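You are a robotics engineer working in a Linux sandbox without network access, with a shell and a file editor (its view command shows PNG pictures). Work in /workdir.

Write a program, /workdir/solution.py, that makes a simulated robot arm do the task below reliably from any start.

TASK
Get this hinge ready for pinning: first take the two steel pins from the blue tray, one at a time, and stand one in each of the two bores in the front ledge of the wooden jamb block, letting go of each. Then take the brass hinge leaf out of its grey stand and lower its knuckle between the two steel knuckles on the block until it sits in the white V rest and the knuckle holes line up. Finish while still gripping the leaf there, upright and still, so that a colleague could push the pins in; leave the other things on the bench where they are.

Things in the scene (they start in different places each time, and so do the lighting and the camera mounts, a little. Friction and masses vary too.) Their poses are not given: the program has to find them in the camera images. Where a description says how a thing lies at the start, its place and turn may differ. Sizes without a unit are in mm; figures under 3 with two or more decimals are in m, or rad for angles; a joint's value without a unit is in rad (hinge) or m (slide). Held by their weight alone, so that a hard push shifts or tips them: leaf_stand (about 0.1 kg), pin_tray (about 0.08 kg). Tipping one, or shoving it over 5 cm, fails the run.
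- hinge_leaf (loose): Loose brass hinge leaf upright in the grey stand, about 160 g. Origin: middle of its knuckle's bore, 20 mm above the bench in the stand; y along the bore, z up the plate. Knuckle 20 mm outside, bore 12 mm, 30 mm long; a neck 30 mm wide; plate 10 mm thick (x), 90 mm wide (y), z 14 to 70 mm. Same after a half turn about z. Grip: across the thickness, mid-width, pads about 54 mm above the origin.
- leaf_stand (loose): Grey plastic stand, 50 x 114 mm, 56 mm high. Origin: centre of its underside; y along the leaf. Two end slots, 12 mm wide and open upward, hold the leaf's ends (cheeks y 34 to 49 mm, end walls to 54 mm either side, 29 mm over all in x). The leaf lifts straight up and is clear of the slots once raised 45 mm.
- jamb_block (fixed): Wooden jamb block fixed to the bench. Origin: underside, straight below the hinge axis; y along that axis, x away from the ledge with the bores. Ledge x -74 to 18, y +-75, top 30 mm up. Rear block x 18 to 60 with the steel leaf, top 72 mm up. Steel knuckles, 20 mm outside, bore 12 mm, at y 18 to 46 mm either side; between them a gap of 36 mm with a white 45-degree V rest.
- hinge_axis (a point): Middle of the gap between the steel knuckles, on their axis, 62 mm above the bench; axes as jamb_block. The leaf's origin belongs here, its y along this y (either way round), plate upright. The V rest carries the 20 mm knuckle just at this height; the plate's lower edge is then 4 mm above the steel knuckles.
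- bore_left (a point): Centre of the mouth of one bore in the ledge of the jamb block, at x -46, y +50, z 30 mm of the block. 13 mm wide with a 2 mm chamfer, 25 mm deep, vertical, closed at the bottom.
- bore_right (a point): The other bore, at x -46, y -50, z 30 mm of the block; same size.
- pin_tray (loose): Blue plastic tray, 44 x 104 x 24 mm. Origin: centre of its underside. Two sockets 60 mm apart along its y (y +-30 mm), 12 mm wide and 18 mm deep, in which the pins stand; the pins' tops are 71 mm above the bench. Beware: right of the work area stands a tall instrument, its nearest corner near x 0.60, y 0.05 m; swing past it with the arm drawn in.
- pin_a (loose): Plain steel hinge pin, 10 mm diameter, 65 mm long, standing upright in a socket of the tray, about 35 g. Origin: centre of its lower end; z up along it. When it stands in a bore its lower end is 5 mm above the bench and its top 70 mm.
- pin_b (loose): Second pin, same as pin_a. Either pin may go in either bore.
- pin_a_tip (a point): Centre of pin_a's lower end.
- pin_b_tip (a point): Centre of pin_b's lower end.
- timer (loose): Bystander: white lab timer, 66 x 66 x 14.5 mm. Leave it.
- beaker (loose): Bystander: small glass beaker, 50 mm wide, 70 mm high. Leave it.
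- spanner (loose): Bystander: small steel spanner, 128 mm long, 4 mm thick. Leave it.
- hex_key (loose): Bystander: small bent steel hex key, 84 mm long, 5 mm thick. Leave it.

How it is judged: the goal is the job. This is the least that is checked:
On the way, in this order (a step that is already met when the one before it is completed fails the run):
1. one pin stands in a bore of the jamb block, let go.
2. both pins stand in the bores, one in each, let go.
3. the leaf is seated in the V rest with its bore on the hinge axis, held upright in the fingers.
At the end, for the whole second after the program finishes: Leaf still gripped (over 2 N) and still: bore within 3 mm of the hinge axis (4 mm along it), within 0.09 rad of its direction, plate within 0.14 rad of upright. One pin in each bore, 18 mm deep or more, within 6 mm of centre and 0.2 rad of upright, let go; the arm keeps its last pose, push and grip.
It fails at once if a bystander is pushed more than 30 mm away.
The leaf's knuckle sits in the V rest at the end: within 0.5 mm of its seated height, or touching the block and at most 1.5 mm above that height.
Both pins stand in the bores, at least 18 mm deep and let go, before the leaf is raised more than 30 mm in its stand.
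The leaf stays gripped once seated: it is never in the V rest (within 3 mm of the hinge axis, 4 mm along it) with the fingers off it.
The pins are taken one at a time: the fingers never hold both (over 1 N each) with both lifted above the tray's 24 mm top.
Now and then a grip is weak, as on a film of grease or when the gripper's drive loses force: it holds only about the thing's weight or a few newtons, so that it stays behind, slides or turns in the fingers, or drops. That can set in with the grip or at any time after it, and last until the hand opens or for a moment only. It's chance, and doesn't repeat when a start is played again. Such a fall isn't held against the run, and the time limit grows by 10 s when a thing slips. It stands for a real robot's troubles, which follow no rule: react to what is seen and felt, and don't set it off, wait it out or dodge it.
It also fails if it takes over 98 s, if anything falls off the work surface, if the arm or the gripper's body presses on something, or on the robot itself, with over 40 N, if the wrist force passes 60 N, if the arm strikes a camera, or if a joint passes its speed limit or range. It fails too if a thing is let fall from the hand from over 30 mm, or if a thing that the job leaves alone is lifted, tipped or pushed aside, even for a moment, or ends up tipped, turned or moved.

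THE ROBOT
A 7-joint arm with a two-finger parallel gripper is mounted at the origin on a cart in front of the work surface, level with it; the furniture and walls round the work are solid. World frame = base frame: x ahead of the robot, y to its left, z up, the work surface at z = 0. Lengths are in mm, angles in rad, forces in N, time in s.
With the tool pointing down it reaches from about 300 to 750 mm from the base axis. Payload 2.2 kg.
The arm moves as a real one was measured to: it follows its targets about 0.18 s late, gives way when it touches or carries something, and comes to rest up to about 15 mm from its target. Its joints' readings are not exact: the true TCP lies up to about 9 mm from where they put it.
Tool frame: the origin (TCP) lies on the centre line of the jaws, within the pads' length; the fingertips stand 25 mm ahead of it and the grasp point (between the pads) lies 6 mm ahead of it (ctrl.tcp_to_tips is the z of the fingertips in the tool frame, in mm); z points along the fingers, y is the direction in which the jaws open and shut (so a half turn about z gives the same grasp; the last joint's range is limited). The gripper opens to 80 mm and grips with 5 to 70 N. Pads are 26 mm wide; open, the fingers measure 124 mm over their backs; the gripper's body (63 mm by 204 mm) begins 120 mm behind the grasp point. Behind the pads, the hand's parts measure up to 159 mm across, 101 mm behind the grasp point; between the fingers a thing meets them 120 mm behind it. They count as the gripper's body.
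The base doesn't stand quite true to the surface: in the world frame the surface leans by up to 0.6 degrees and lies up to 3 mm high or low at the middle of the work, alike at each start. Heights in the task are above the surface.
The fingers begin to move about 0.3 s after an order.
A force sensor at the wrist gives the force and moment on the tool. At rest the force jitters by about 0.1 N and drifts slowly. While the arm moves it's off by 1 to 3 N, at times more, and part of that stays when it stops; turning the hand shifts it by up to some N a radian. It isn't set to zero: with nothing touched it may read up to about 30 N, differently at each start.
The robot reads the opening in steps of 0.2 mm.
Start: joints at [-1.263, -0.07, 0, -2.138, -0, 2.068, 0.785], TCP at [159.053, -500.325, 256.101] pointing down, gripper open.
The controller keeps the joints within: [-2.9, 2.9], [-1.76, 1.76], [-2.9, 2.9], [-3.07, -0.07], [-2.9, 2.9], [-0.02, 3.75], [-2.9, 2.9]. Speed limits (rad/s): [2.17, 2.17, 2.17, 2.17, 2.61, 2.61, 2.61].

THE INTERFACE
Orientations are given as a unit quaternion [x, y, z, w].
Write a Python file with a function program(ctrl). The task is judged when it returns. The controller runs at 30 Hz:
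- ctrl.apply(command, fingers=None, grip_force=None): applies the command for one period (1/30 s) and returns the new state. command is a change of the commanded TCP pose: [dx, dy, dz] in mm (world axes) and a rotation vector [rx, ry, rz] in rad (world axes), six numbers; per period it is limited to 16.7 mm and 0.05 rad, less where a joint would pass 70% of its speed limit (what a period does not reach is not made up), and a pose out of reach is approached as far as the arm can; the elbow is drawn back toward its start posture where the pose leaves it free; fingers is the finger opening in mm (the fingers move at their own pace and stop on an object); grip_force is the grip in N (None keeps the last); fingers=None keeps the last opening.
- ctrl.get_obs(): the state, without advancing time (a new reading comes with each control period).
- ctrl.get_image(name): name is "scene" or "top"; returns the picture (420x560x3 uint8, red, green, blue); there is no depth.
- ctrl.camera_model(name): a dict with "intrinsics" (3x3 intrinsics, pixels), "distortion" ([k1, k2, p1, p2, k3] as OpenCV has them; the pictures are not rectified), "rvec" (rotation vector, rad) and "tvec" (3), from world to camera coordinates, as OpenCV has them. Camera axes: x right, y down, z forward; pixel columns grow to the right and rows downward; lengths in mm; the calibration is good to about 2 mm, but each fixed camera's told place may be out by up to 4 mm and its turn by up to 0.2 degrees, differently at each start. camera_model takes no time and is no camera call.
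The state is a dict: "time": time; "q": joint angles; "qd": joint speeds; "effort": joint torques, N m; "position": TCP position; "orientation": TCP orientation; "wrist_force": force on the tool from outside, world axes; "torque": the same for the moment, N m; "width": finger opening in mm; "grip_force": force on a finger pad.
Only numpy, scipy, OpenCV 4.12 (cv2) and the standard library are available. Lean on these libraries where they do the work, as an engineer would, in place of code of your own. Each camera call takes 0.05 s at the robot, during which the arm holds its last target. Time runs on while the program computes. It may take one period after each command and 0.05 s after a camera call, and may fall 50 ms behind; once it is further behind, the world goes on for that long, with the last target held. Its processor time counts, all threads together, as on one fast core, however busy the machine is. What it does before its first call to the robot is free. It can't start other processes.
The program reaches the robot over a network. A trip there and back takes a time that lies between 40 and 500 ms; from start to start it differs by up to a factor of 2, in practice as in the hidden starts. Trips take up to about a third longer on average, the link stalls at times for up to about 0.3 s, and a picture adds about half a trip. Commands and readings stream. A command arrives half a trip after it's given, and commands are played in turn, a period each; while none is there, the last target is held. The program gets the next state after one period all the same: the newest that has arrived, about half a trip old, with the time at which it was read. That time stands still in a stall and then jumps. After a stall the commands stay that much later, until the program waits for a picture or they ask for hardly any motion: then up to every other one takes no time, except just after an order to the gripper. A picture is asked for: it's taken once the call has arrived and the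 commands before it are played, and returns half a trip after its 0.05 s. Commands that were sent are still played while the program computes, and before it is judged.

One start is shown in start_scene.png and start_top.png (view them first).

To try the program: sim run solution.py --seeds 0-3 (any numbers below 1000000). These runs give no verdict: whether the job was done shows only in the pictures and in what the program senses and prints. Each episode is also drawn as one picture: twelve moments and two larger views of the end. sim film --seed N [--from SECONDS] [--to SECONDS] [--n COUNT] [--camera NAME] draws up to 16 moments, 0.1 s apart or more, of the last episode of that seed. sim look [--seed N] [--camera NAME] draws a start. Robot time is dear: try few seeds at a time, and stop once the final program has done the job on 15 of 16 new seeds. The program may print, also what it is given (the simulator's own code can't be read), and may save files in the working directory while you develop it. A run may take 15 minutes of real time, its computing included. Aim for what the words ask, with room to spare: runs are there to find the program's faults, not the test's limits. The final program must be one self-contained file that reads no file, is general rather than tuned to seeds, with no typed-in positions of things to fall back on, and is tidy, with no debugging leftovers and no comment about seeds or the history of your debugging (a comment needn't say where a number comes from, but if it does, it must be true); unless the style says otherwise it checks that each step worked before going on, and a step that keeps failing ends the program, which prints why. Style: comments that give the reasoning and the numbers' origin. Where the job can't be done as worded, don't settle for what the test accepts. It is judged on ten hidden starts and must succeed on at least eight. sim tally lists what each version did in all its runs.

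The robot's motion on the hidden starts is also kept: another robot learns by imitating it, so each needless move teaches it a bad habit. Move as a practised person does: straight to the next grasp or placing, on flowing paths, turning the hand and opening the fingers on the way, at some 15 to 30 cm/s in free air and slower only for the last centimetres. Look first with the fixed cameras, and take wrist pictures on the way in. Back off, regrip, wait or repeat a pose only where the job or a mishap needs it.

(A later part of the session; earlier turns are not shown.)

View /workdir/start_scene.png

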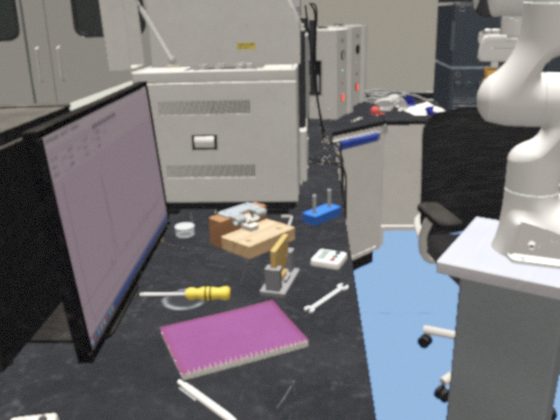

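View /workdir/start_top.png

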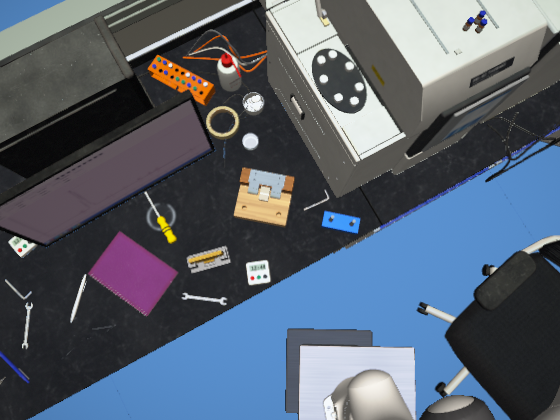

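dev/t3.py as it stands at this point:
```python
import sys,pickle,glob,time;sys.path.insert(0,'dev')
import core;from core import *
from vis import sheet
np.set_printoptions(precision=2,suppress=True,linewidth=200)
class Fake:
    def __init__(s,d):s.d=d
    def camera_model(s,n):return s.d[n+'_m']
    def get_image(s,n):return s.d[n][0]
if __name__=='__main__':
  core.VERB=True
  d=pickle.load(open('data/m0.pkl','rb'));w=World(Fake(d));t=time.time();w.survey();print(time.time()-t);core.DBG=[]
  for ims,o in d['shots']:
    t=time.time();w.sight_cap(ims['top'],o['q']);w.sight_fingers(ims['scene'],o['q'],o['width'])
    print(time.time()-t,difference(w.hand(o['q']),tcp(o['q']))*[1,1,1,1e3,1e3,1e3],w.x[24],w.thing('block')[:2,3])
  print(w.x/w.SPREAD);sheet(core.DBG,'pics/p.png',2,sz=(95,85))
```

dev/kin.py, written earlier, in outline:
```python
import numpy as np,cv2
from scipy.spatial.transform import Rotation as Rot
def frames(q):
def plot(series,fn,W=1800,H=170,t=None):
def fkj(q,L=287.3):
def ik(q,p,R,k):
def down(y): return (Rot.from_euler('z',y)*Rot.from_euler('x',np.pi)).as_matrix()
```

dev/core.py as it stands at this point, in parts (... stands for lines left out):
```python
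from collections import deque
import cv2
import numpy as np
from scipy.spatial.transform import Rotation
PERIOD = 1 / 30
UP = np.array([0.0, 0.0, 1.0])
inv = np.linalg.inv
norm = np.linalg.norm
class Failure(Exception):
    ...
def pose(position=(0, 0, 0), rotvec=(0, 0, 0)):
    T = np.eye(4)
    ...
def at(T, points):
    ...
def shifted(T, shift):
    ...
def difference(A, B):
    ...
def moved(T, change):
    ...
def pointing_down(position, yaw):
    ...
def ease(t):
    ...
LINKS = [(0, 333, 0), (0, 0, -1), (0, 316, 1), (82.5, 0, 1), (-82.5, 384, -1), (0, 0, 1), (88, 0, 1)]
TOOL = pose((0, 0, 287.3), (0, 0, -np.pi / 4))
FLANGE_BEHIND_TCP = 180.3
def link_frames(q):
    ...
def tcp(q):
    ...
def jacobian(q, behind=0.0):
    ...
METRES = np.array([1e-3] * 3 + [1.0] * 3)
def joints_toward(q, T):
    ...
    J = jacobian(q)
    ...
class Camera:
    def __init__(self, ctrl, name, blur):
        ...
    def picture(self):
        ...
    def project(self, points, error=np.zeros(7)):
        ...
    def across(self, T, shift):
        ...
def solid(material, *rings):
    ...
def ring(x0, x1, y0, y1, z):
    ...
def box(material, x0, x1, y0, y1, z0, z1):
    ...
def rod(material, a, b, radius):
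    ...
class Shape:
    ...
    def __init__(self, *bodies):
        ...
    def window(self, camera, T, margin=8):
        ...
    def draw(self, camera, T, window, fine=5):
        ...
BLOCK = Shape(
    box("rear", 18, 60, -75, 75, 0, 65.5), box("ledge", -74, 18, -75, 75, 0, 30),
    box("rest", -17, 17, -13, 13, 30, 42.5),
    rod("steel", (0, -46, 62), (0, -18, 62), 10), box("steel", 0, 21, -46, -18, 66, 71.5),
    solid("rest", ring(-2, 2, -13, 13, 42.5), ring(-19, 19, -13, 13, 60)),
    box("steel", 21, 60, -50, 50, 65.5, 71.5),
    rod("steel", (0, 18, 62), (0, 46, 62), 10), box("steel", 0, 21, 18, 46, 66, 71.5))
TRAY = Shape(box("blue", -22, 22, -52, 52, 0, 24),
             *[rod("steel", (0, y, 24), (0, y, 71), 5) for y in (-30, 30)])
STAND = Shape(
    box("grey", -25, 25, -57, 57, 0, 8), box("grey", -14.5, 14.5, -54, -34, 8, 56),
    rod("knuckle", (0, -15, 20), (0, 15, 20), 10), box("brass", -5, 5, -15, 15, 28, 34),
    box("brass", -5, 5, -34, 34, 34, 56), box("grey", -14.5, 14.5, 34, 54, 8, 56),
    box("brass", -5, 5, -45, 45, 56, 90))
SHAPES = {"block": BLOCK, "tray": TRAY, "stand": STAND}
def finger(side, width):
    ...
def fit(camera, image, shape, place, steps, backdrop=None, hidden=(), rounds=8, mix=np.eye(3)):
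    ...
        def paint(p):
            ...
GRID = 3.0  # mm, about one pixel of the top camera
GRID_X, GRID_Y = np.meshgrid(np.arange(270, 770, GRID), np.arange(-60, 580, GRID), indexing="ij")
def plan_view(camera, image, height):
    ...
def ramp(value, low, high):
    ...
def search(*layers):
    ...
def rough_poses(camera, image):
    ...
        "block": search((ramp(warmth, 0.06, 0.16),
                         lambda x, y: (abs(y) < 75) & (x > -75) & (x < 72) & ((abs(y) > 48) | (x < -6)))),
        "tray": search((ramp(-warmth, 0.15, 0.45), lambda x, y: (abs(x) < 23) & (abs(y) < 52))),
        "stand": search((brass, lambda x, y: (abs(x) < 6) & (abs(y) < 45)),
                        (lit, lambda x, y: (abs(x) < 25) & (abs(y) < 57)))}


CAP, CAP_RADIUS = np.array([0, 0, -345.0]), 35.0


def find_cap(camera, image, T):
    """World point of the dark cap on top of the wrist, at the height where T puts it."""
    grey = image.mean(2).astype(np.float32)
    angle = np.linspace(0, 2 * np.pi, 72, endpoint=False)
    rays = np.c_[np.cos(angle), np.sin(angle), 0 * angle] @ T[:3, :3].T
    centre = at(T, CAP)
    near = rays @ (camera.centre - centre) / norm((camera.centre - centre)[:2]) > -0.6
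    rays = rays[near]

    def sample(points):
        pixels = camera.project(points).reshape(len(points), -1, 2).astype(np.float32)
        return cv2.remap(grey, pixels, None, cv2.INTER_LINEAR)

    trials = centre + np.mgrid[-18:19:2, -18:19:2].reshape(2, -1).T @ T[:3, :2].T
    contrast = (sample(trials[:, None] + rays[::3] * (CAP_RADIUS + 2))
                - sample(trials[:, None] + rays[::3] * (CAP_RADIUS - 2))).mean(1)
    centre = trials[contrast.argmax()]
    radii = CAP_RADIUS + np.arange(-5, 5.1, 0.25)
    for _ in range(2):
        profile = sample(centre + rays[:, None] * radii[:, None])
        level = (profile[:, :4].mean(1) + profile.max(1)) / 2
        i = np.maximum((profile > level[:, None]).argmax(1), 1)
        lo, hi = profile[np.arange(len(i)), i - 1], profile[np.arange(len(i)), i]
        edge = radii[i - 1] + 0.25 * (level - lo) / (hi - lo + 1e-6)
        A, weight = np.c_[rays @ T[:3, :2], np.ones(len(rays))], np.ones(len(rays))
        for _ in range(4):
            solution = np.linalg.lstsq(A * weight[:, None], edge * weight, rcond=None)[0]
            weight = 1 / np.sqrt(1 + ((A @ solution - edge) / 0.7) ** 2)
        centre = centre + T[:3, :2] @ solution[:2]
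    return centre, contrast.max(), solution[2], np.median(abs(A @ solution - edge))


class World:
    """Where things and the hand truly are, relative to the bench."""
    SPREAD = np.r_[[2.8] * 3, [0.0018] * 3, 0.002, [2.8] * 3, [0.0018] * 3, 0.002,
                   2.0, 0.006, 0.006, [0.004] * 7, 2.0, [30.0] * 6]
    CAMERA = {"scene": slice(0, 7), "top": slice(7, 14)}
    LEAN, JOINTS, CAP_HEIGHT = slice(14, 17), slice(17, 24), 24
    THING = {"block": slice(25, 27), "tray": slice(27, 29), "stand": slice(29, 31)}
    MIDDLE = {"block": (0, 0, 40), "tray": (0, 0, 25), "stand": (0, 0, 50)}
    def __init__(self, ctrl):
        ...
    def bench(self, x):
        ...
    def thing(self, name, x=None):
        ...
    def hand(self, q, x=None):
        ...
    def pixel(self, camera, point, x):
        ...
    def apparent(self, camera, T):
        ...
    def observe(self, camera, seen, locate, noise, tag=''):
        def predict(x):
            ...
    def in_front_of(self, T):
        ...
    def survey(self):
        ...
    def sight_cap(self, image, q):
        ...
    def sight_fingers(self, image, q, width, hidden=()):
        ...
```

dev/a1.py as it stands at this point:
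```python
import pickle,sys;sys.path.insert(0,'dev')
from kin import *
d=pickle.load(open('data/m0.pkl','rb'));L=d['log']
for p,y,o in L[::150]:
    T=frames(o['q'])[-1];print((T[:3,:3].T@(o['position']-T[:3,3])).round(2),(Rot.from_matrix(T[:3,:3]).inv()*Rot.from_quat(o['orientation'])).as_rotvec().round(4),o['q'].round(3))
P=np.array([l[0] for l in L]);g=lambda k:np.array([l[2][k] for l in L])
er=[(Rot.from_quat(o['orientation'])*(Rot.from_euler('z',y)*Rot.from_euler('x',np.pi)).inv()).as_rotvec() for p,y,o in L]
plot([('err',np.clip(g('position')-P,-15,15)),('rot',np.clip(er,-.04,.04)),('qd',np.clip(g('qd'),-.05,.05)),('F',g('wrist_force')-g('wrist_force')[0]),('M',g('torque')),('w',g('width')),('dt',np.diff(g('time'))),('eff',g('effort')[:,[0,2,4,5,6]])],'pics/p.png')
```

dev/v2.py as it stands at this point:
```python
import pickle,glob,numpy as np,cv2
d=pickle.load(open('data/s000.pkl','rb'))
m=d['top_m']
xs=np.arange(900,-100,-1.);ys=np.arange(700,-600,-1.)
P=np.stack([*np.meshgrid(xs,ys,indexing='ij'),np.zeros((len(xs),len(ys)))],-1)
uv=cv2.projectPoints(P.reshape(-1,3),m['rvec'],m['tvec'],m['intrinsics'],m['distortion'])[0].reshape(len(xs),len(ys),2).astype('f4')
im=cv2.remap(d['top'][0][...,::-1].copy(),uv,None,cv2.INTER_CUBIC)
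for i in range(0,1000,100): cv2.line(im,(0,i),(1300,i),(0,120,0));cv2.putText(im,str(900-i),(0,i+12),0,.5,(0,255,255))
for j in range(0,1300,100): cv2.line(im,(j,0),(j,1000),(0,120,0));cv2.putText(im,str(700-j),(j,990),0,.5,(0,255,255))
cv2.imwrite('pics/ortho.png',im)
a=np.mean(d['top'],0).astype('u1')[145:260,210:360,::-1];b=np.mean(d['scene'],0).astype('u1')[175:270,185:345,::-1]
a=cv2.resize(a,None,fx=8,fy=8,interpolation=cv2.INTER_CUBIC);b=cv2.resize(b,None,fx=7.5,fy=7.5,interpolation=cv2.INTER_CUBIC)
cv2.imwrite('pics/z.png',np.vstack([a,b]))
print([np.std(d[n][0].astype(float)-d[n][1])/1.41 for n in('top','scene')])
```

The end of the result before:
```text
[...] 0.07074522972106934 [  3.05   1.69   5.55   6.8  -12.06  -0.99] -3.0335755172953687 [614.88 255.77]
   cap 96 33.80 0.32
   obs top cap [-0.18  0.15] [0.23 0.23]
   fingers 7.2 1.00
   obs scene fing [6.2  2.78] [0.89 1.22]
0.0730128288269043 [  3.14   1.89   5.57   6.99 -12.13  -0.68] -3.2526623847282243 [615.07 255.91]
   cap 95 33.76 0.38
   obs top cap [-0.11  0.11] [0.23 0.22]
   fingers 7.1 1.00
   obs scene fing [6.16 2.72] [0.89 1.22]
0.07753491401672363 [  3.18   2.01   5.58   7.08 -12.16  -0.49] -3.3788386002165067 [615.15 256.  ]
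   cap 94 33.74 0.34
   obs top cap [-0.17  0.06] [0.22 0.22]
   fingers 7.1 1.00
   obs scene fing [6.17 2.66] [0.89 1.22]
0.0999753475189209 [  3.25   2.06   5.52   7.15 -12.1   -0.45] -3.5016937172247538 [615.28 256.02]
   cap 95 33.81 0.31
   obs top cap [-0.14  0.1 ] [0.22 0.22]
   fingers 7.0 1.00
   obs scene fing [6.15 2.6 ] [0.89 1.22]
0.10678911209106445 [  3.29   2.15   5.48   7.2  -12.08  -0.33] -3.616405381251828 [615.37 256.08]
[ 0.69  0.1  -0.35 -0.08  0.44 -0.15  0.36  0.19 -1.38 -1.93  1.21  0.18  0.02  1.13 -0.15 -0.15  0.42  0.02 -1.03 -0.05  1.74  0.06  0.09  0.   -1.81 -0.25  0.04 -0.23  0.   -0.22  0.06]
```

```bash
cd /workdir; sed -i 's/\[0.004\] \* 7, 2.0,/[0.004] * 7, 30.0,/; s/-345.0\]), 35.0/-365.0]), 33.0/' dev/core.py;  OMP_NUM_THREADS=1 python3 dev/t3.py
```

```text
   obs top block [0. 0.] [10.77 10.41]
   obs top tray [0. 0.] [10.83 10.64]
   obs top stand [0. 0.] [11.09 10.98]
   obs scene tray [3.89 1.11] [2.44 2.05]
   obs scene block [-0.35  0.25] [0.43 0.66]
   obs scene stand [ 0.16 -0.31] [0.5  0.68]
0.8414831161499023
   cap 113 33.61 0.29
   obs top cap [ 1.14 -0.16] [2.1  3.93]
   fingers 6.3 1.00
   obs scene fing [ 3.21 -0.68] [1.43 1.46]
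0.0796501636505127 [-2.26 -1.04  1.83 -3.46  0.94  1.26] -22.219489983589348 [623.99 255.66]
   cap 91 33.27 0.57
   obs top cap [1.38 0.88] [0.63 0.58]
   fingers 5.6 1.00
   obs scene fing [0.19 0.37] [0.33 0.54]
0.04526710510253906 [-2.35 -3.46  0.79 -7.17  6.51 -2.1 ] -6.990187900922727 [622.64 255.45]
   cap 102 33.49 0.64
   obs top cap [-0.19  0.08] [0.29 0.35]
   fingers 5.7 1.00
   obs scene fing [-0.29 -0.13] [0.3  0.43]
0.03349590301513672 [-3.69 -1.86  1.   -5.13  8.38 -1.  ] -5.6989231669205695 [621.65 256.16]
   cap 91 33.51 0.55
   obs top cap [-0.1   0.08] [0.25 0.26]
   fingers 6.9 1.00
   obs scene fing [ 0.68 -0.82] [0.25 0.41]
0.046239614486694336 [-3.12 -3.41  1.55 -6.43  7.56 -2.19] -6.062712668405053 [622.58 255.14]
   cap 102 33.40 0.52
   obs top cap [-0.06  0.03] [0.23 0.24]
   fingers 5.8 1.00
   obs scene fing [-0.15  0.56] [0.23 0.39]
0.044338226318359375 [-3.34 -3.14  1.25 -6.28  8.06 -1.82] -5.82415422769536 [622.31 255.29]
   cap 104 33.94 0.36
   obs top cap [-0.02 -0.17] [0.27 0.27]
   fingers 7.5 1.00
   obs scene fing [-0.18  0.23] [0.25 0.4 ]
0.045298099517822266 [-3.85 -2.29  1.26 -4.74  8.55 -1.4 ] -5.575698520734887 [622.14 255.72]
   cap 104 33.72 0.36
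   obs top cap [ 0.07 -0.22] [0.25 0.25]
   fingers 6.3 1.00
   obs scene fing [0.56 0.44] [0.24 0.38]
0.036319732666015625 [-3.88 -2.77  0.82 -7.65  8.63 -1.22] -4.7729753386926745 [621.48 256.21]
   cap 110 33.61 0.41
   obs top cap [ 0.05 -0.1 ] [0.23 0.23]
   fingers 6.6 1.00
   obs scene fing [0.39 0.47] [0.23 0.38]
0.03648567199707031 [-4.37 -2.48  0.67 -7.59  9.49 -1.12] -4.471800892624701 [621.15 256.5 ]
   cap 106 33.58 0.38
   obs top cap [ 0.08 -0.08] [0.23 0.22]
   fingers 6.5 1.00
   obs scene fing [0.29 0.33] [0.22 0.37]
0.036905527114868164 [-4.69 -2.32  0.57 -7.58 10.05 -1.05] -4.215425198048955 [620.91 256.69]
   cap 111 33.61 0.36
   obs top cap [-0.   -0.13] [0.22 0.22]
   fingers 6.6 1.00
   obs scene fing [0.24 0.3 ] [0.22 0.37]
0.03580975532531738 [-4.87 -2.24  0.51 -7.57 10.46 -1.16] -4.088144704685691 [620.81 256.76]
   cap 110 33.70 0.28
   obs top cap [ 0.   -0.09] [0.22 0.22]
   fingers 6.4 1.00
   obs scene fing [0.17 0.19] [0.22 0.37]
0.03586840629577637 [-4.98 -2.18  0.48 -7.57 10.71 -1.22] -4.013879847912534 [620.74 256.81]
[ 2.26 -0.25  0.14  0.69  0.29 -0.05 -0.12 -0.15 -1.4   0.39 -0.33  0.82  0.95 -0.19 -1.86  0.16  0.38 -0.05  0.07  0.19 -1.24  0.59 -2.32  0.   -0.13 -0.07  0.06 -0.09  0.07 -0.08  0.04]
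```

```bash
cd /workdir; sed -i 's/\[0.004\] \* 7, 30.0,/[0.004] * 7, 3.0,/; s/-365.0\]), 33.0/-369.0]), 33.5/' dev/core.py
cat > dev/arm.py <<'E'


# ---------------------------------------------------------------- moving

JOINT_SPRING, JOINT_DAMPER = np.diag([40, 30, 50, 25, 35, 25, 10]), np.diag([4, 6, 5, 5, 3, 2, 1])
FLANGE_SPRING, FLANGE_DAMPER = np.diag([400] * 3 + [15] * 3), np.diag([37] * 3 + [2] * 3)
JOINT_FRICTION = 0.9 * np.array([0.85, 0.9, 0.75, 1.17, 0.92, 0.45, 0.6])
JOINT_INERTIA, FLANGE_MASS = np.diag([0.25, 0.25, 0.15, 0.1, 0.1, 0.1, 0.1]), 4.5
LEVER = np.array([1.0] * 3 + [150.0] * 3)

TOP_SPEED, TOP_ACCELERATION, TOP_TURN = 300.0, 900.0, 1.25


def duration(distance, turn=0.0):
    return max(1.875 * distance / TOP_SPEED, np.sqrt(5.77 * distance / TOP_ACCELERATION),
               1.875 * turn / TOP_TURN, 0.2)


class Arm:
    def __init__(self, ctrl, world):
        self.ctrl, self.world = ctrl, world
        self.state = ctrl.get_obs()
        self.q = np.array(self.state["q"], float)
        self.sent = tcp(self.q)
        self.path = deque([self.sent] * 16, 16)
        self.velocity, self.sliding = np.zeros(6), np.zeros(7)
        self.ahead, self.trim = np.zeros(6), np.zeros(6)
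        self.forces, self.zero = deque([self.state["wrist_force"]] * 8, 8), np.zeros(3)
        self.fingers, self.grip, self.load = None, None, 0.0

    @property
    def target(self):
        return self.world.hand(self.q) @ inv(tcp(self.q)) @ self.path[-1]

    @property
    def hand(self):
        return self.world.hand(self.state["q"])

    @property
    def force(self):
        return np.mean(list(self.forces)[-3:], 0) - self.zero

    def tare(self):
        self.zero = np.mean(self.forces, 0)

    def path_error(self):
        here, path = tcp(self.state["q"]), np.array(self.path)
        errors = LEVER * np.c_[path[:, :3, 3] - here[:3, 3],
                               Rotation.from_matrix(path[:, :3, :3] @ here[:3, :3].T).as_rotvec()]
        legs = np.diff(errors, axis=0)
        along = np.clip(-(errors[:-1] * legs).sum(1) / ((legs ** 2).sum(1) + 1e-9), 0, 1)
        nearest = errors[:-1] + along[:, None] * legs
        return np.clip(nearest[norm(nearest, axis=1).argmin()], -4, 4) / LEVER, norm(legs[-8:], axis=1).max() / PERIOD

    def step(self, T, touching=False):
        wanted = tcp(self.q) @ inv(self.world.hand(self.q)) @ T
        error, speed = self.path_error()
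        if touching:
            error[:3] = 0
        self.trim += 1.8 * PERIOD * error / (1 + (speed / 80) ** 2) - 0.1 * min(speed / TOP_SPEED, 1) * self.trim

        q = joints_toward(self.q, wanted)
        turn, self.q = q - self.q, q
        self.sliding += (np.sign(turn) - self.sliding) * (1 - np.exp(-abs(turn) / 0.0007))
        J, F = jacobian(q), jacobian(q, FLANGE_BEHIND_TCP)
        velocity = difference(wanted, self.path[-1]) * METRES / PERIOD
        acceleration = np.clip(velocity - self.velocity, -0.05, 0.05) / PERIOD
        self.velocity = velocity
        torque = (JOINT_FRICTION * self.sliding + self.load * J[2]
                  + 0.9 * (JOINT_DAMPER + F.T @ FLANGE_DAMPER @ F) @ turn / PERIOD
                  + (JOINT_INERTIA + FLANGE_MASS * F[:3].T @ F[:3]) @ np.linalg.pinv(J) @ acceleration)
        stretch = J @ np.linalg.solve(JOINT_SPRING + F.T @ FLANGE_SPRING @ F, torque) / METRES
        self.ahead += 0.7 * (stretch - self.ahead)
        self.path.append(wanted)

        command = difference(moved(wanted, self.ahead + self.trim + 0.3 * error), self.sent)
        command *= min(1, 16 / (norm(command[:3]) + 1e-9), 0.049 / (norm(command[3:]) + 1e-9))
        self.sent = moved(self.sent, command)
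        self.state = self.ctrl.apply(command, fingers=self.fingers, grip_force=self.grip)
        self.forces.append(self.state["wrist_force"])
        if REC is not None: REC['log'].append(dict(self.state,ref=wanted,T=T,hand=self.hand,sent=self.sent,force=self.force,fing=self.fingers))

    def hold(self, seconds, until=lambda: False, touching=False):
        T = self.target
        for _ in range(round(seconds / PERIOD)):
            if until():
                return True
            self.step(T, touching)
        return until()
REC=None

def ticks(seconds):
    count = int(np.ceil(seconds / PERIOD))
    return np.arange(1, count + 1) * seconds / count


def descent(start, goal, seconds):
    change = difference(goal, start)
    return [moved(start, change * np.r_[[ease(t / (0.55 * seconds))] * 2, ease(t / seconds), [ease(t / (0.55 * seconds))] * 3])
            for t in ticks(seconds)]


def arc(start, goal, top, rise, fall):
    """Up to height top, across and down again, blended; plumb for the first and last millimetres."""
    change = difference(goal, start)
    top = max(top, start[2, 3] + rise, goal[2, 3] + fall)
    up, down = top - start[2, 3], top - goal[2, 3]
    t_up, t_down = duration(up), 1.25 * duration(down)
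    t_across = duration(norm(change[:2]), norm(change[3:]))
    share = np.linspace(0, 1, 50)
    leave = t_up * np.interp(rise, up * ease(share), share)
    spare = t_down * np.interp(fall, down * ease(share), share)
    total = max(leave + t_across + spare, t_up + t_down)
    poses = []
    for t in ticks(total):
        step = change * ease((t - leave) / (total - spare - leave))
        step[2] = up * ease(t / t_up) - down * ease((t - total) / t_down + 1)
        poses.append(moved(start, step))
    return poses


def swing(start, goal):
    (a0, r0, y0), (a1, r1, y1) = [(np.arctan2(T[1, 3], T[0, 3]), norm(T[:2, 3]), np.arctan2(T[1, 0], T[0, 0]))
                                  for T in (start, goal)]
    s = np.linspace(0, 1, 200)
    angle = a0 + (a1 - a0) * s
    radius = r0 + (400 - r0) * ease(s / 0.6) + (r1 - 400) * ease((s - 0.6) / 0.5) / ease(0.8)
    height = start[2, 3] + (goal[2, 3] - start[2, 3]) * ease((s - 0.35) / 0.9) / ease(0.65 / 0.9)
    points = np.c_[radius * np.cos(angle), radius * np.sin(angle), height]
    length = np.r_[0, np.cumsum(norm(np.diff(points, axis=0), axis=1))]
    seconds = length[-1] / TOP_SPEED + 0.9
    t = ticks(seconds)
    progress = np.cumsum(ease(t / 0.8) * ease((seconds - t) / 1.0))
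    progress /= progress[-1]
    lean = difference(start, pointing_down(start[:3, 3], y0))
    return [moved(pointing_down([np.interp(p * length[-1], length, c) for c in points.T], y0 + (y1 - y0) * p),
                  lean * (1 - p)) for p in progress]
E
cat > dev/job.py <<'E'


class Job:
    def __init__(self, ctrl):
        self.world = World(ctrl)
        self.arm = Arm(ctrl, self.world)
        self.ctrl = ctrl

    def note(self,*a):
        print('%.1f'%self.arm.state['time'],*a)

    def look(self, tag, use=True):
        arm, world = self.arm, self.world
        top = world.top.picture(); q1=self.ctrl.get_obs()
        scene = world.scene.picture(); arm.state = q2 = self.ctrl.get_obs()
        before=arm.hand
        if use:
            world.sight_cap(top, q1['q'])
            world.sight_fingers(scene, q2['q'], q2['width'], world.in_front_of(arm.hand))
        self.note(tag,'moved',difference(tcp(q2['q']),tcp(q1['q']))[:3].round(1),'cal',difference(arm.hand,before)[:3].round(1))
        REC['shots'].append((tag,top,q1,scene,q2))

    def follow(self, poses):
        for T in poses:
            self.arm.step(T)

    def close(self, goal, force):
        arm = self.arm
        poses = descent(arm.target, goal, 1.0)
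        self.follow(poses[:-4])
        arm.fingers, arm.grip = 0, force
        self.follow(poses[-4:])
        arm.hold(1.5, lambda: arm.state["width"] < 12 and arm.state["grip_force"] > 0.6 * force)
        self.note('closed',arm.state['width'],arm.state['grip_force'],difference(arm.hand,goal).round(3))
        return arm.state["q"]

    def lower(self, goal, press, floor):
        arm = self.arm
        start = arm.target
        change = difference(goal, start)
        z, give, heights, touching = start[2, 3], np.zeros(2), deque(maxlen=9), False
        for t in ticks(5):
            force = arm.force
            touching = touching or force[2] > 2
            left = z - goal[2, 3] + (20 if touching else 0)
            z -= PERIOD * min(35 * ease(t / 0.3), 3 + 12 * np.sqrt(max(left, 0)), left / PERIOD) * np.clip(1 - force[2] / press, -0.5, 1)
            if touching:
                side = norm(force[:2])
                give += PERIOD * 4 * force[:2] * max(1 - 0.8 / (side + 1e-9), 0)
            step = change * ease(t / 0.35)
            step[:2] += give
            step[2] = z - start[2, 3]
            arm.step(moved(start, step), touching)
            heights.append(arm.hand[2, 3])
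            if heights[-1] < floor:
                break
            if len(heights) == 9 and np.ptp(heights) < 0.3 and force[2] > 0.7 * press:
                break
        self.note('lowered',difference(arm.hand,goal).round(3),'F',force.round(1),'give',give.round(1),touching)

    def run(self):
        arm, world = self.arm, self.world
        world.survey()
        REC['top'],REC['scene']=[world.plan],[world.backdrop]
        view = world.scene.centre - (world.thing("tray") + world.thing("block"))[:3, 3] / 2
        yaw = np.arctan2(view[1], view[0])
        for i, y in enumerate((-1, 1)):
            def pin(): return at(world.thing("tray"), (0, 30 * y, 6))
            def bore(): return at(world.thing("block"), (-46, 50 * y, 30))
            arm.fingers = 26
            if i == 0:
                self.follow(swing(arm.target, pointing_down(pin() + UP * 112, yaw)))
            else:
                self.follow(arc(arm.target, pointing_down(pin() + UP * 102, yaw), 130, 30, 1))
            arm.hold(0.2)
            self.look('pin')
            q = self.close(pointing_down(pin() + UP * 63, yaw), 30)
            self.look('grasp',False)
            def holding(point):
                tip = at(inv(world.hand(q)), pin()) * [1, 0, 1]
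                return pointing_down(point, yaw) @ pose(-tip)
            arm.load=.35
            self.follow(arc(arm.target, holding(bore() + UP * 16), 63 + 95, 40, 8))
            arm.hold(0.2)
            arm.tare()
            self.look('bore')
            goal = holding(bore() - UP * 24)
            self.lower(goal, 7, goal[2, 3] + 1)
            self.look('in',False)
            if arm.hand[2,3]>goal[2,3]+10: raise Failure('missed')
            arm.fingers, arm.load = 26, 0
            arm.hold(1.0, lambda: arm.state["width"] > 14, True)
        def leaf(): return world.thing("stand") @ pose(UP * 20)
        grasp = pointing_down(UP * 57, np.pi / 2)
        self.follow(arc(arm.target, shifted(leaf() @ grasp, UP * 50), 135, 30, 1))
        arm.hold(0.2)
        self.look('leaf')
        q = self.close(leaf() @ grasp, 40)
        self.look('grasp',False)
        def holding(lift):
            origin = at(inv(world.hand(q)), leaf()[:3, 3]) * [1, 0, 1]
            return world.thing("block") @ pointing_down(UP * (62 + lift), np.pi / 2) @ pose(-origin)
        arm.load = 1.6
        self.follow(arc(arm.target, holding(30), 57 + 105, 50, 4))
        arm.hold(0.2)
        arm.tare()
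        self.look('V')
        self.lower(holding(-3), 9, 0)
        arm.hold(.5,touching=True)
        self.look('end',False)
        self.note(difference(arm.hand,holding(0)).round(3),arm.force)


def program(ctrl):
    global REC,VERB
    import pickle,os
    REC=dict(log=[],shots=[],top_m=ctrl.camera_model('top'),scene_m=ctrl.camera_model('scene'));VERB=True
    np.set_printoptions(suppress=True)
    try:
        Job(ctrl).run()
    except Failure as failure:
        print("Stopped:", failure)
    finally:
        f='data/r%03d.pkl'%len([f for f in os.listdir('data') if f[0]=='r']);print(f)
        pickle.dump(REC,open(f,'wb'))
E
cat > dev/pl.py <<'E'
import sys,pickle;sys.path.insert(0,'dev')
from kin import plot;from core import *
d=pickle.load(open('data/r%03d.pkl'%int(sys.argv[1]),'rb'));L=d['log']
if len(sys.argv)>2:L=[l for l in L if float(sys.argv[2])<=l['time']<=float(sys.argv[3])]
g=lambda k:np.array([l[k] for l in L]);t=g('time')
E=np.array([difference(l['hand'],l['T']) for l in L])
plot([('exy',np.clip(E[:,:2],-6,6)),('ez',np.clip(E[:,2],-10,10)),('rot',np.clip(E[:,3:],-.03,.03)),('z',np.clip(np.c_[g('hand')[:,2,3],g('T')[:,2,3]],0,200)),('F',np.clip(g('force'),-12,12)),('w',np.clip(np.c_[g('width'),g('grip_force')],0,50)),('speed',np.r_[0,norm(np.diff(g('position'),axis=0),axis=1)/np.maximum(np.diff(t),.02)]),('lead',np.clip(g('sent')[:,:3,3]-g('ref')[:,:3,3],-20,20))],'pics/p.png',t=t)
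E
cat dev/core.py dev/arm.py dev/job.py > dev/run.py; sim run dev/run.py --seeds 0; python3 dev/pl.py 0
```

View /workdir/pics/p.png

```text
seed 0: ran (12.34 s, 0.44 s of it while the program computed)
  peaks (forces smoothed over 0.04 s; joint_speed as a share of its limit): {'wrist_N': 5.52, 'joint_speed': 0.35}
  printed:
       obs top block [0. 0.] [10.77 10.41]
       obs top tray [0. 0.] [10.83 10.64]
       obs top stand [0. 0.] [11.09 10.98]
       obs scene tray [3.88 1.1 ] [2.44 2.05]
       obs scene block [-0.32  0.26] [0.43 0.66]
       obs scene stand [ 0.14 -0.31] [0.5  0.68]
       cap 94 33.07 0.43
       obs top cap [1.15 0.37] [2.04 1.81]
       fingers 6.1 1.00
       obs scene fing [ 2.77 -0.32] [1.04 1.55]
    5.5 pin moved [-0.1  0.3  0.3] cal [-2.4 -3.3 -0.3]
    7.0 closed 6.840000000000001 30.071003884077072 [ 0.489  0.362 -0.959 -0.     0.001 -0.001]
    7.3 grasp moved [-0.2  0.1  0.1] cal [0. 0. 0.]
       cap 96 33.44 0.51
       obs top cap [-0.46  0.02] [0.42 0.42]
       fingers 6.8 1.00
       obs scene fing [-0.23  0.06] [0.34 0.48]
    9.4 bore moved [ 0.1 -0.3 -0. ] cal [-0.8  1.3 -0.1]
    10.6 lowered [ 0.044  0.322 23.238  0.002 -0.004 -0.002] F [-0.6 -0.1  5.8] give [0. 0.] True
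    11.0 in moved [-0.  0. -0.] cal [0. 0. 0.]
    Stopped: missed
    data/r000.pkl
seed 0 drawn, picture: /workdir/pics/film_18_0.png
1 run
```

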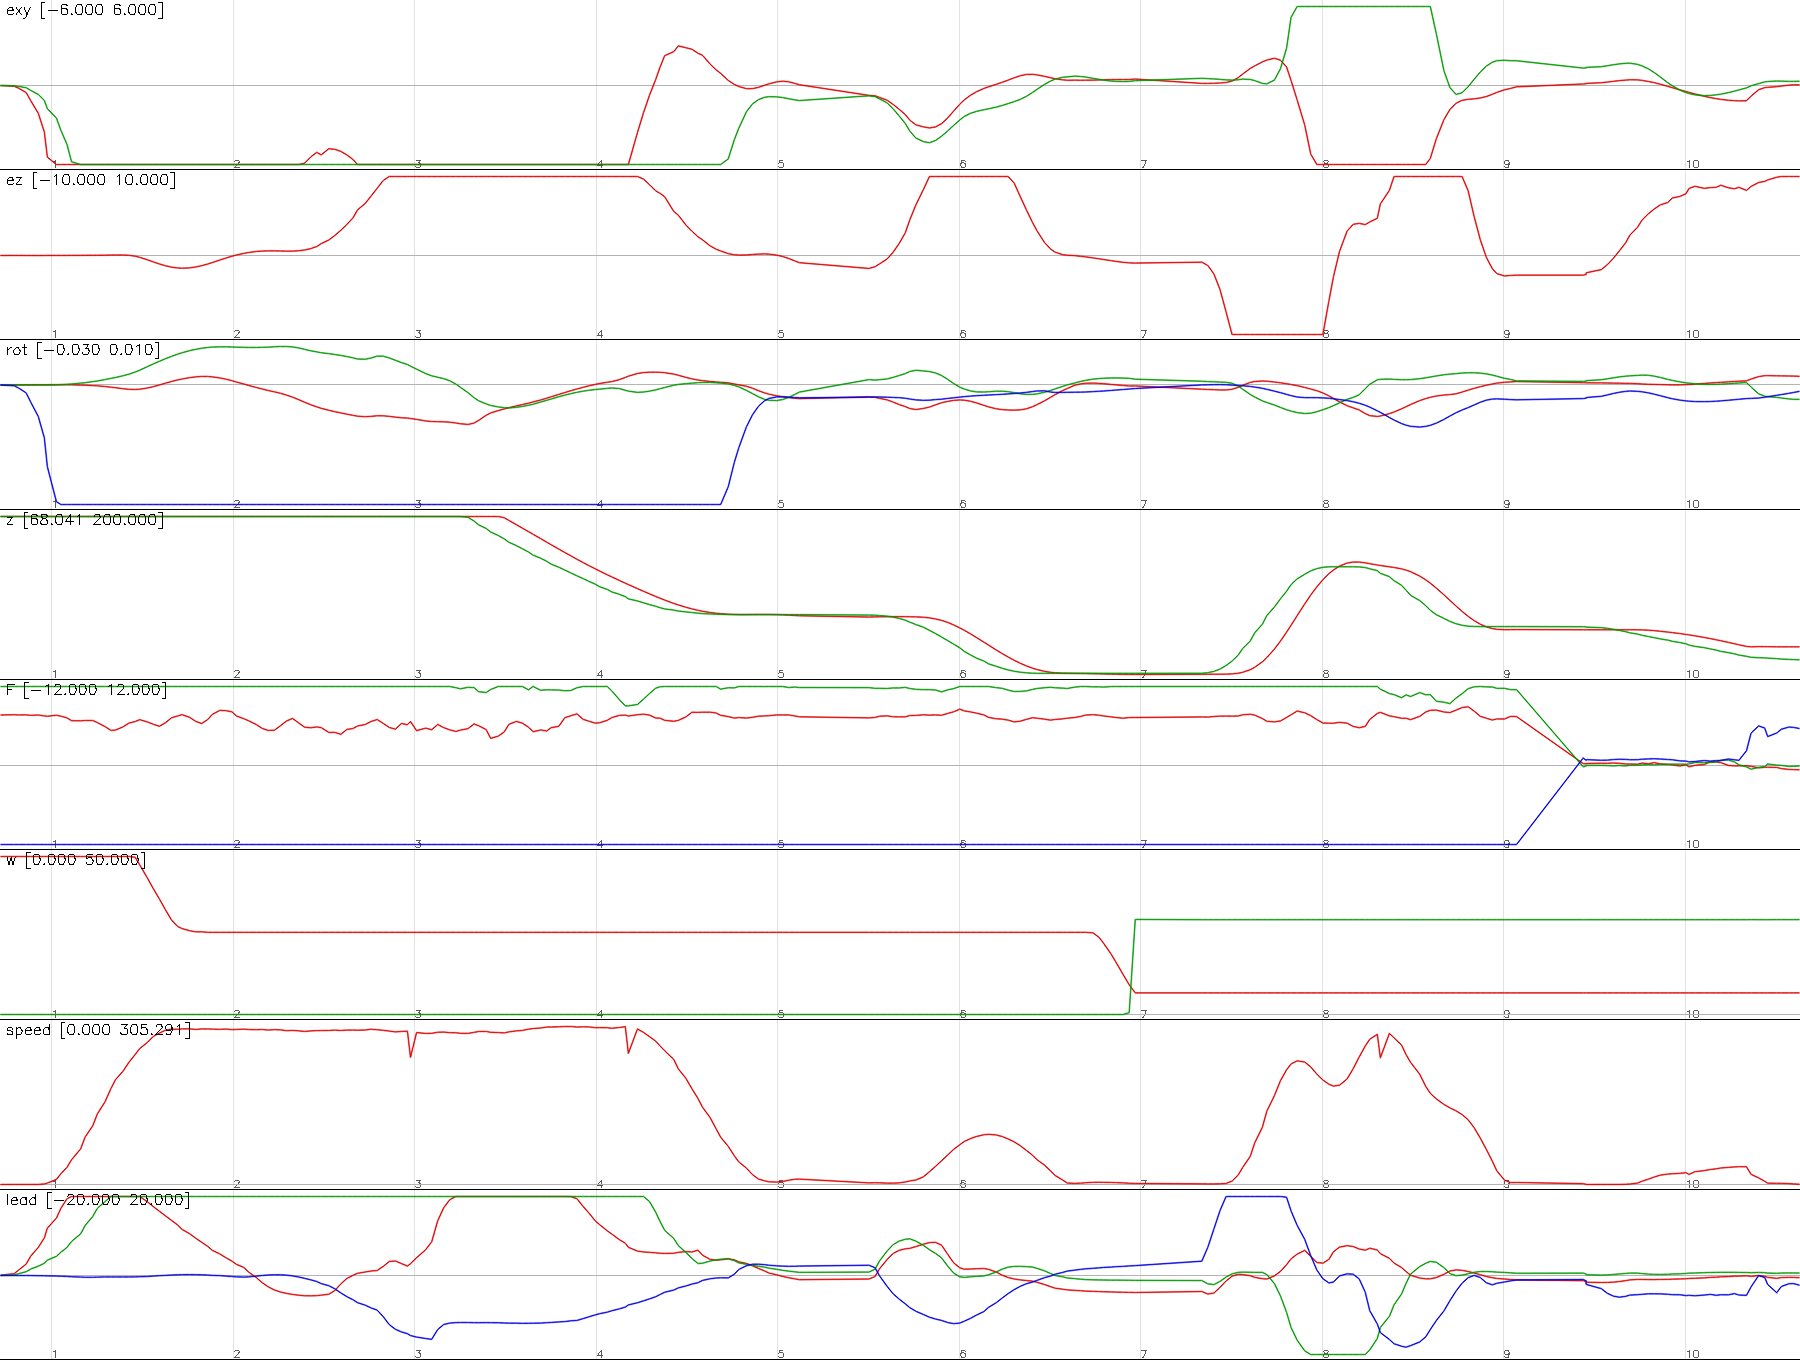

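```bash
cd /workdir; cat > dev/sh.py <<'E'
import sys,pickle;sys.path.insert(0,'dev')
import core;from core import *;from t3 import Fake
d=pickle.load(open('data/r%03d.pkl'%int(sys.argv[1]),'rb'));w=World(Fake(d));w.survey();T=[];Z=6
sel=[int(a) for a in sys.argv[2:]]
for k,(tag,top,q1,sc,q2) in enumerate(d['shots']):
    if tag in('pin','bore','leaf','V'):w.sight_cap(top,q1['q']);w.sight_fingers(sc,q2['q'],q2['width'],w.in_front_of(w.hand(q2['q'])))
    if sel and k not in sel:continue
    H=w.hand(q2['q']);c=w.pixel(w.scene,at(H,(0,0,15)),w.x).round().astype(int)-(35,45)
    im=cv2.resize(sc[c[1]:c[1]+90,c[0]:c[0]+70,::-1],None,fx=Z,fy=Z,interpolation=cv2.INTER_CUBIC)
    for p,col in [(at(H,(0,0,25)),(0,0,255)),(at(H,(0,0,63)),(0,0,255))]+[(at(w.thing('block'),(-46,y,30)),(0,255,0)) for y in(-50,50)]+[(at(w.thing('tray'),(0,y,71)),(255,0,255)) for y in(-30,30)]:
        cv2.circle(im,tuple(((w.pixel(w.scene,p,w.x)-c+.5)*Z).astype(int).tolist()),2,col,-1)
    cv2.putText(im,tag,(5,20),0,.7,(0,255,255));T.append(im)
while len(T)%4:T.append(T[0]*0)
cv2.imwrite('pics/z.png',np.vstack([np.hstack(T[i:i+4]) for i in range(0,len(T),4)]))
E
python3 dev/sh.py 0
```

View /workdir/pics/z.png

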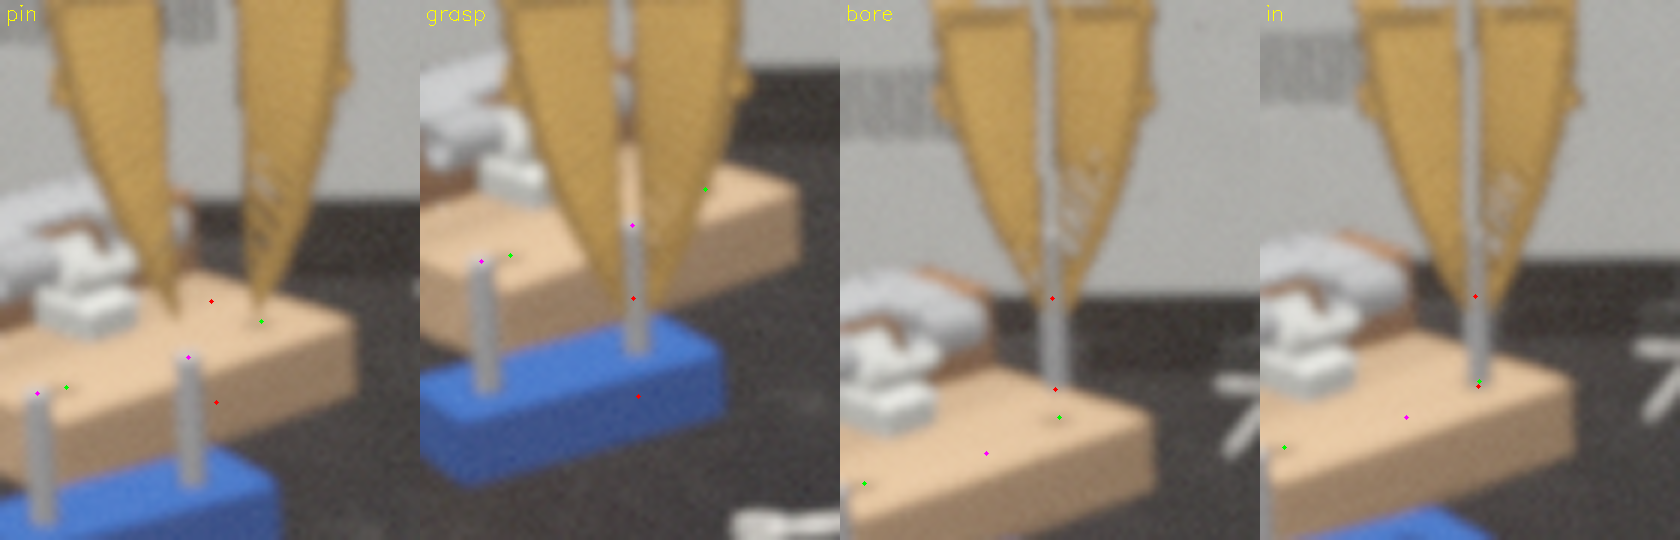

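```bash
cd /workdir; python3 - <<'E'
s=open('dev/job.py').read()
s=s.replace("""            goal = holding(bore() - UP * 24)
            self.lower(goal, 7, goal[2, 3] + 1)
            self.look('in',False)
""","""            goal = holding(bore() - UP * 24)
            for a,b in [(0,0),(3,0),(-3,0),(6,0),(-6,0),(0,3),(0,-3),(9,0),(-9,0)]:
                if a or b: self.follow(arc(arm.target,shifted(goal@pose((a,b,0)),UP*28),0,1,.1))
                self.lower(goal@pose((a,b,0)), 7, goal[2, 3] + 1)
                if arm.hand[2,3]<goal[2,3]+10: break
            self.look('in',False)
            C=arm.target;R=[]
            for d in ([1,0,0],[-1,0,0],[0,1,0],[0,-1,0]):
                d=np.array(d,float);T=C
                for k in range(90):
                    T=T@pose(d*.2);arm.step(T)
                    if -(arm.force@C[:3,:3]@d)>2.:break
                R.append(at(inv(goal),arm.hand[:3,3])@abs(d))
                self.follow(descent(T,C,.5));arm.hold(.2)
            self.note('WALLS',np.round(R,1),'centre',np.round([(R[0]+R[1])/2,(R[2]+R[3])/2],1))
""")
open('dev/job.py','w').write(s)
E
cat dev/core.py dev/arm.py dev/job.py > dev/run.py; sim run dev/run.py --seeds 0-2
```

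```text
seed 0: ran (51.42 s, 0.9 s of it while the program computed)
  peaks (forces smoothed over 0.04 s; joint_speed as a share of its limit): {'wrist_N': 26.77, 'joint_speed': 0.51}
  printed:
       obs top block [0. 0.] [10.77 10.41]
       obs top tray [0. 0.] [10.83 10.64]
       obs top stand [0. 0.] [11.09 10.98]
       obs scene tray [3.88 1.1 ] [2.44 2.05]
       obs scene block [-0.32  0.26] [0.43 0.66]
       obs scene stand [ 0.14 -0.31] [0.5  0.68]
       cap 95 33.08 0.42
       obs top cap [1.16 0.37] [2.04 1.81]
       fingers 6.1 1.00
       obs scene fing [ 2.77 -0.34] [1.04 1.55]
    5.7 pin moved [-0.1  0.3  0.2] cal [-2.4 -3.3 -0.3]
    7.3 closed 6.840000000000001 30.068246573209763 [ 0.499  0.364 -1.006 -0.     0.001 -0.001]
    7.6 grasp moved [-0.2  0.1  0.2] cal [0. 0. 0.]
       cap 95 33.45 0.46
       obs top cap [-0.52  0.03] [0.42 0.42]
       fingers 6.7 1.00
       obs scene fing [-0.24  0.05] [0.34 0.48]
    9.7 bore moved [ 0.1 -0.2 -0. ] cal [-0.9  1.3 -0.2]
    10.9 lowered [ 0.101  0.406 23.247  0.002 -0.003 -0.002] F [-1.1 -0.4  5. ] give [-0.1 -0.1] True
    12.3 lowered [ 1.181  0.389 23.465  0.    -0.005  0.001] F [-0.8 -0.1  4.9] give [-0.2 -0.1] True
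    14.2 lowered [ 0.065  0.212  0.87  -0.     0.    -0.001] F [-0.3  0.3  0.9] give [0. 0.] False
    14.5 in moved [-0.  0. -0.] cal [0. 0. 0.]
    22.5 WALLS [-0.6 -4.7  3.  -1.1] centre [-2.6  0.9]
       cap 88 33.32 0.40
       obs top cap [ 0.24 -0.32] [0.32 0.31]
       fingers 6.1 1.00
       obs scene fing [ 0.5  -0.37] [0.28 0.46]
    25.6 pin moved [0.2 0.1 0.1] cal [-0.6 -0.4  0.4]
    27.2 closed 6.840000000000001 30.000040233135223 [ 0.172  0.673  0.21   0.002  0.002 -0.002]
    27.7 grasp moved [-0.  0. -0.] cal [0. 0. 0.]
       cap 87 33.50 0.52
       obs top cap [ 0.03 -0.06] [0.24 0.25]
       fingers 6.0 1.00
       obs scene fing [ 0.09 -0.13] [0.25 0.41]
    30.0 bore moved [-0.  0. -0.] cal [ 0.1 -0.2  0.1]
    31.6 lowered [ 0.051 -0.102  0.791 -0.002 -0.001 -0.002] F [-0.   1.2  0.3] give [-0.3  1.9] True
    32.2 in moved [0. 0. 0.] cal [0. 0. 0.]
    39.0 WALLS [ 0.8 -0.4  1.6 -1. ] centre [0.2 0.3]
       cap 116 33.86 0.31
       obs top cap [-0.31 -0.01] [0.35 0.32]
       fingers 6.4 1.00
       obs scene fing [ 0.15 -0.45] [0.29 0.44]
    42.2 leaf moved [ 0.1 -0.4  0. ] cal [-0.1 -0.1  0.3]
    43.6 closed 8.208 40.35770058631897 [ 0.939 -0.29  -1.09  -0.002 -0.    -0.001]
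    44.0 grasp moved [-0. -0. -0.] cal [0. 0. 0.]
       cap 103 33.46 0.56
       obs top cap [0.04 0.1 ] [0.24 0.25]
       fingers 8.3 1.00
       obs scene fing [0.14 2.61] [0.25 0.39]
    46.5 V moved [-0.1 -0.  -0.3] cal [ 0.1 -0.1  0. ]
    49.1 lowered [ 4.543 -1.196  0.595  0.001 -0.011 -0.002] F [-0.2 -0.5  7.7] give [1.8 0.1] True
    50.0 end moved [ 0.1  0.  -0. ] cal [0. 0. 0.]
    50.0 [ 4.633 -1.283 -2.46   0.001 -0.008  0.002] [-0.40070005  0.06736432  8.65982495]
    data/r001.pkl
seed 1: ran (53.41 s, 0.56 s of it while the program computed)
  peaks (forces smoothed over 0.04 s; joint_speed as a share of its limit): {'wrist_N': 25.22, 'joint_speed': 0.59}
  printed:
       obs top block [0. 0.] [10.8  10.44]
       obs top tray [0. 0.] [10.92 10.79]
       obs top stand [0. 0.] [11.1  10.95]
       obs scene tray [-0.61 -0.14] [2.48 2.1 ]
       obs scene stand [-0.18  0.01] [0.46 0.66]
       obs scene block [0.09 0.63] [0.42 0.59]
       cap 92 33.07 0.41
       obs top cap [-1.36  0.99] [2.04 1.84]
       fingers 7.2 1.00
       obs scene fing [2.38 0.96] [1.04 1.57]
    5.6 pin moved [-0.2  0.2  0.2] cal [-4.1 -0.9 -1.8]
    7.2 closed 7.182 20.97373902797699 [ 0.484  0.284 -1.037 -0.     0.001 -0.001]
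    7.6 grasp moved [-0.3  0.1  0.1] cal [0. 0. 0.]
       cap 86 33.38 0.47
       obs top cap [-0.28  0.59] [0.48 0.54]
       fingers 7.1 1.00
       obs scene fing [-0.3  -1.17] [0.39 0.5 ]
    10.0 bore moved [-0. -0. -0.] cal [ 0.2 -0.   1.4]
    11.3 lowered [ 0.32   0.291 22.879  0.002 -0.004 -0.002] F [-0.4 -0.3  5.5] give [0. 0.] True
    12.7 lowered [ 1.338  0.605 23.128 -0.    -0.005  0.002] F [-0.9 -0.3  6.5] give [-0. -0.] True
    14.6 lowered [ 0.153 -0.179  0.912 -0.001 -0.    -0.001] F [0.  0.3 0.5] give [0. 0.] False
    15.1 in moved [0. 0. 0.] cal [0. 0. 0.]
    23.2 WALLS [-0.6 -5.1  3.3 -0.9] centre [-2.8  1.2]
       cap 74 32.97 0.51
       obs top cap [ 0.29 -0.35] [0.31 0.31]
       fingers 6.3 1.00
       obs scene fing [ 0.31 -0.35] [0.29 0.46]
    26.3 pin moved [0.1 0.  0. ] cal [-0.6 -0.6  0.3]
    27.9 closed 6.840000000000001 29.999110847711563 [ 0.28   0.19   0.586 -0.    -0.    -0.001]
    28.5 grasp moved [-0.  0. -0.] cal [0. 0. 0.]
       cap 84 33.37 0.45
       obs top cap [-0.1   0.06] [0.24 0.25]
       fingers 6.7 1.00
       obs scene fing [0.28 0.06] [0.25 0.41]
    30.6 bore moved [0. 0. 0.] cal [ 0.2 -0.4 -0. ]
    32.4 lowered [ 0.333 -1.06   0.323 -0.003 -0.001 -0.004] F [-0.2 -0.3  1. ] give [0. 0.] True
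    32.8 in moved [ 0. -0.  0.] cal [0. 0. 0.]
    40.9 WALLS [ 1.  -3.4  2.1 -1. ] centre [-1.2  0.5]
       cap 104 33.66 0.25
       obs top cap [ 0.07 -0.16] [0.29 0.27]
       fingers 8.1 1.00
       obs scene fing [0.22 0.15] [0.26 0.41]
    43.9 leaf moved [-0.4  0.3 -0.2] cal [-0.1 -0.1 -0.2]
    45.4 closed 8.721000000000002 28.037086129188538 [ 0.844  0.224 -1.109 -0.001 -0.    -0.001]
    45.8 grasp moved [ 0.  0. -0.] cal [0. 0. 0.]
       cap 75 32.96 0.63
       obs top cap [0.24 0.53] [0.26 0.26]
       fingers 9.3 1.00
       obs scene fing [0.11 1.34] [0.26 0.4 ]
    48.1 V moved [0.2 0.1 0.1] cal [ 0.3 -0.4 -0.4]
    51.1 lowered [ 2.689  0.297  0.976  0.002 -0.008 -0.004] F [ 0.2 -0.2  6.3] give [0.1 0. ] True
    52.0 end moved [ 0. -0.  0.] cal [0. 0. 0.]
    52.0 [ 2.667  0.301 -2.087  0.003 -0.007 -0.005] [ 0.06622699 -0.23414763  7.58393302]
    data/r002.pkl
seed 2: ran (49.88 s, 0.42 s of it while the program computed)
  peaks (forces smoothed over 0.04 s; joint_speed as a share of its limit): {'wrist_N': 25.3, 'joint_speed': 0.48}
  printed:
       obs top block [0. 0.] [10.65 10.35]
       obs top tray [0. 0.] [10.69 10.58]
       obs top stand [0. 0.] [10.95 10.87]
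       obs scene tray [1.1  2.68] [2.45 2.06]
       obs scene stand [-0.05 -0.18] [0.48 0.64]
       obs scene block [-0.18  0.25] [0.4  0.59]
       cap 85 33.16 0.52
       obs top cap [-0.04 -0.58] [1.95 1.75]
       fingers 7.5 1.00
       obs scene fing [2.31 0.56] [1.03 1.52]
    5.6 pin moved [-0.3  0.4 -0.5] cal [-2.4 -2.3 -1.1]
    7.2 closed 6.840000000000001 29.99993070960045 [ 0.645 -0.009 -1.014 -0.003 -0.001  0.   ]
    7.6 grasp moved [-0.  0.  0.] cal [0. 0. 0.]
       cap 93 33.45 0.39
       obs top cap [-0.37  0.01] [0.46 0.45]
       fingers 8.1 1.00
       obs scene fing [-0.39  0.32] [0.35 0.48]
    9.8 bore moved [ 0. -0.  0.] cal [-0.8  1.5 -0.4]
    11.6 lowered [ 0.257  0.342  0.74   0.001  0.001 -0.005] F [ 0.1 -0.6  1.2] give [-0. -0.] True
    12.0 in moved [ 0. -0.  0.] cal [0. 0. 0.]
    19.0 WALLS [ 0.4 -0.8  1.7 -0.6] centre [-0.2  0.6]
       cap 77 33.17 0.45
       obs top cap [ 0.04 -0.27] [0.31 0.31]
       fingers 7.0 1.00
       obs scene fing [0.48 0.11] [0.29 0.47]
    22.2 pin moved [0.1 0.1 0.1] cal [-0.6 -0.1  0.1]
    23.7 closed 6.840000000000001 29.99968573451042 [ 0.384  0.454 -0.078 -0.    -0.    -0.   ]
    24.1 grasp moved [-0.  0. -0.] cal [0. 0. 0.]
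       cap 82 33.28 0.52
       obs top cap [-0.32  0.21] [0.24 0.25]
       fingers 6.9 1.00
       obs scene fing [ 0.13 -0.14] [0.25 0.41]
    26.3 bore moved [ 0.3 -0.5  0. ] cal [ 0.2 -0.1  0.1]
    28.0 lowered [ 0.41  -0.459  0.801 -0.005 -0.002 -0.005] F [ 0.2  0.3 -0.1] give [0. 0.] False
    28.6 in moved [ 0.1 -0.1 -0. ] cal [0. 0. 0.]
    37.3 WALLS [ 1.4 -2.9  2.6 -2.1] centre [-0.8  0.2]
       cap 106 33.79 0.30
       obs top cap [ 0.03 -0.  ] [0.27 0.26]
       fingers 7.7 1.00
       obs scene fing [ 0.05 -0.01] [0.26 0.41]
    40.4 leaf moved [-0. -0. -0.] cal [-0.  0. -0.]
    41.9 closed 8.721000000000002 28.081009089946747 [ 1.01  -0.138 -1.092 -0.003 -0.001 -0.001]
    42.3 grasp moved [ 0. -0. -0.] cal [0. 0. 0.]
       cap 74 33.39 0.65
       obs top cap [0.23 0.26] [0.25 0.26]
       fingers 10.2 1.00
       obs scene fing [0.25 2.42] [0.26 0.39]
    44.6 V moved [0.1 0.  0. ] cal [ 0.3 -0.2  0.1]
    47.6 lowered [ 3.061 -0.01   0.554  0.004 -0.008 -0.002] F [-0.2 -1.3  7.9] give [ 0.7 -1. ] True
    48.5 end moved [0. 0. 0.] cal [0. 0. 0.]
    48.5 [ 3.094 -0.109 -2.458  0.005 -0.007  0.006] [-0.57800704 -1.02833243  9.30610678]
    data/r003.pkl
seed 0 drawn, picture: /workdir/pics/film_21_0.png
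seed 1 drawn, picture: /workdir/pics/film_21_1.png
seed 2 drawn, picture: /workdir/pics/film_21_2.png
3 run
```

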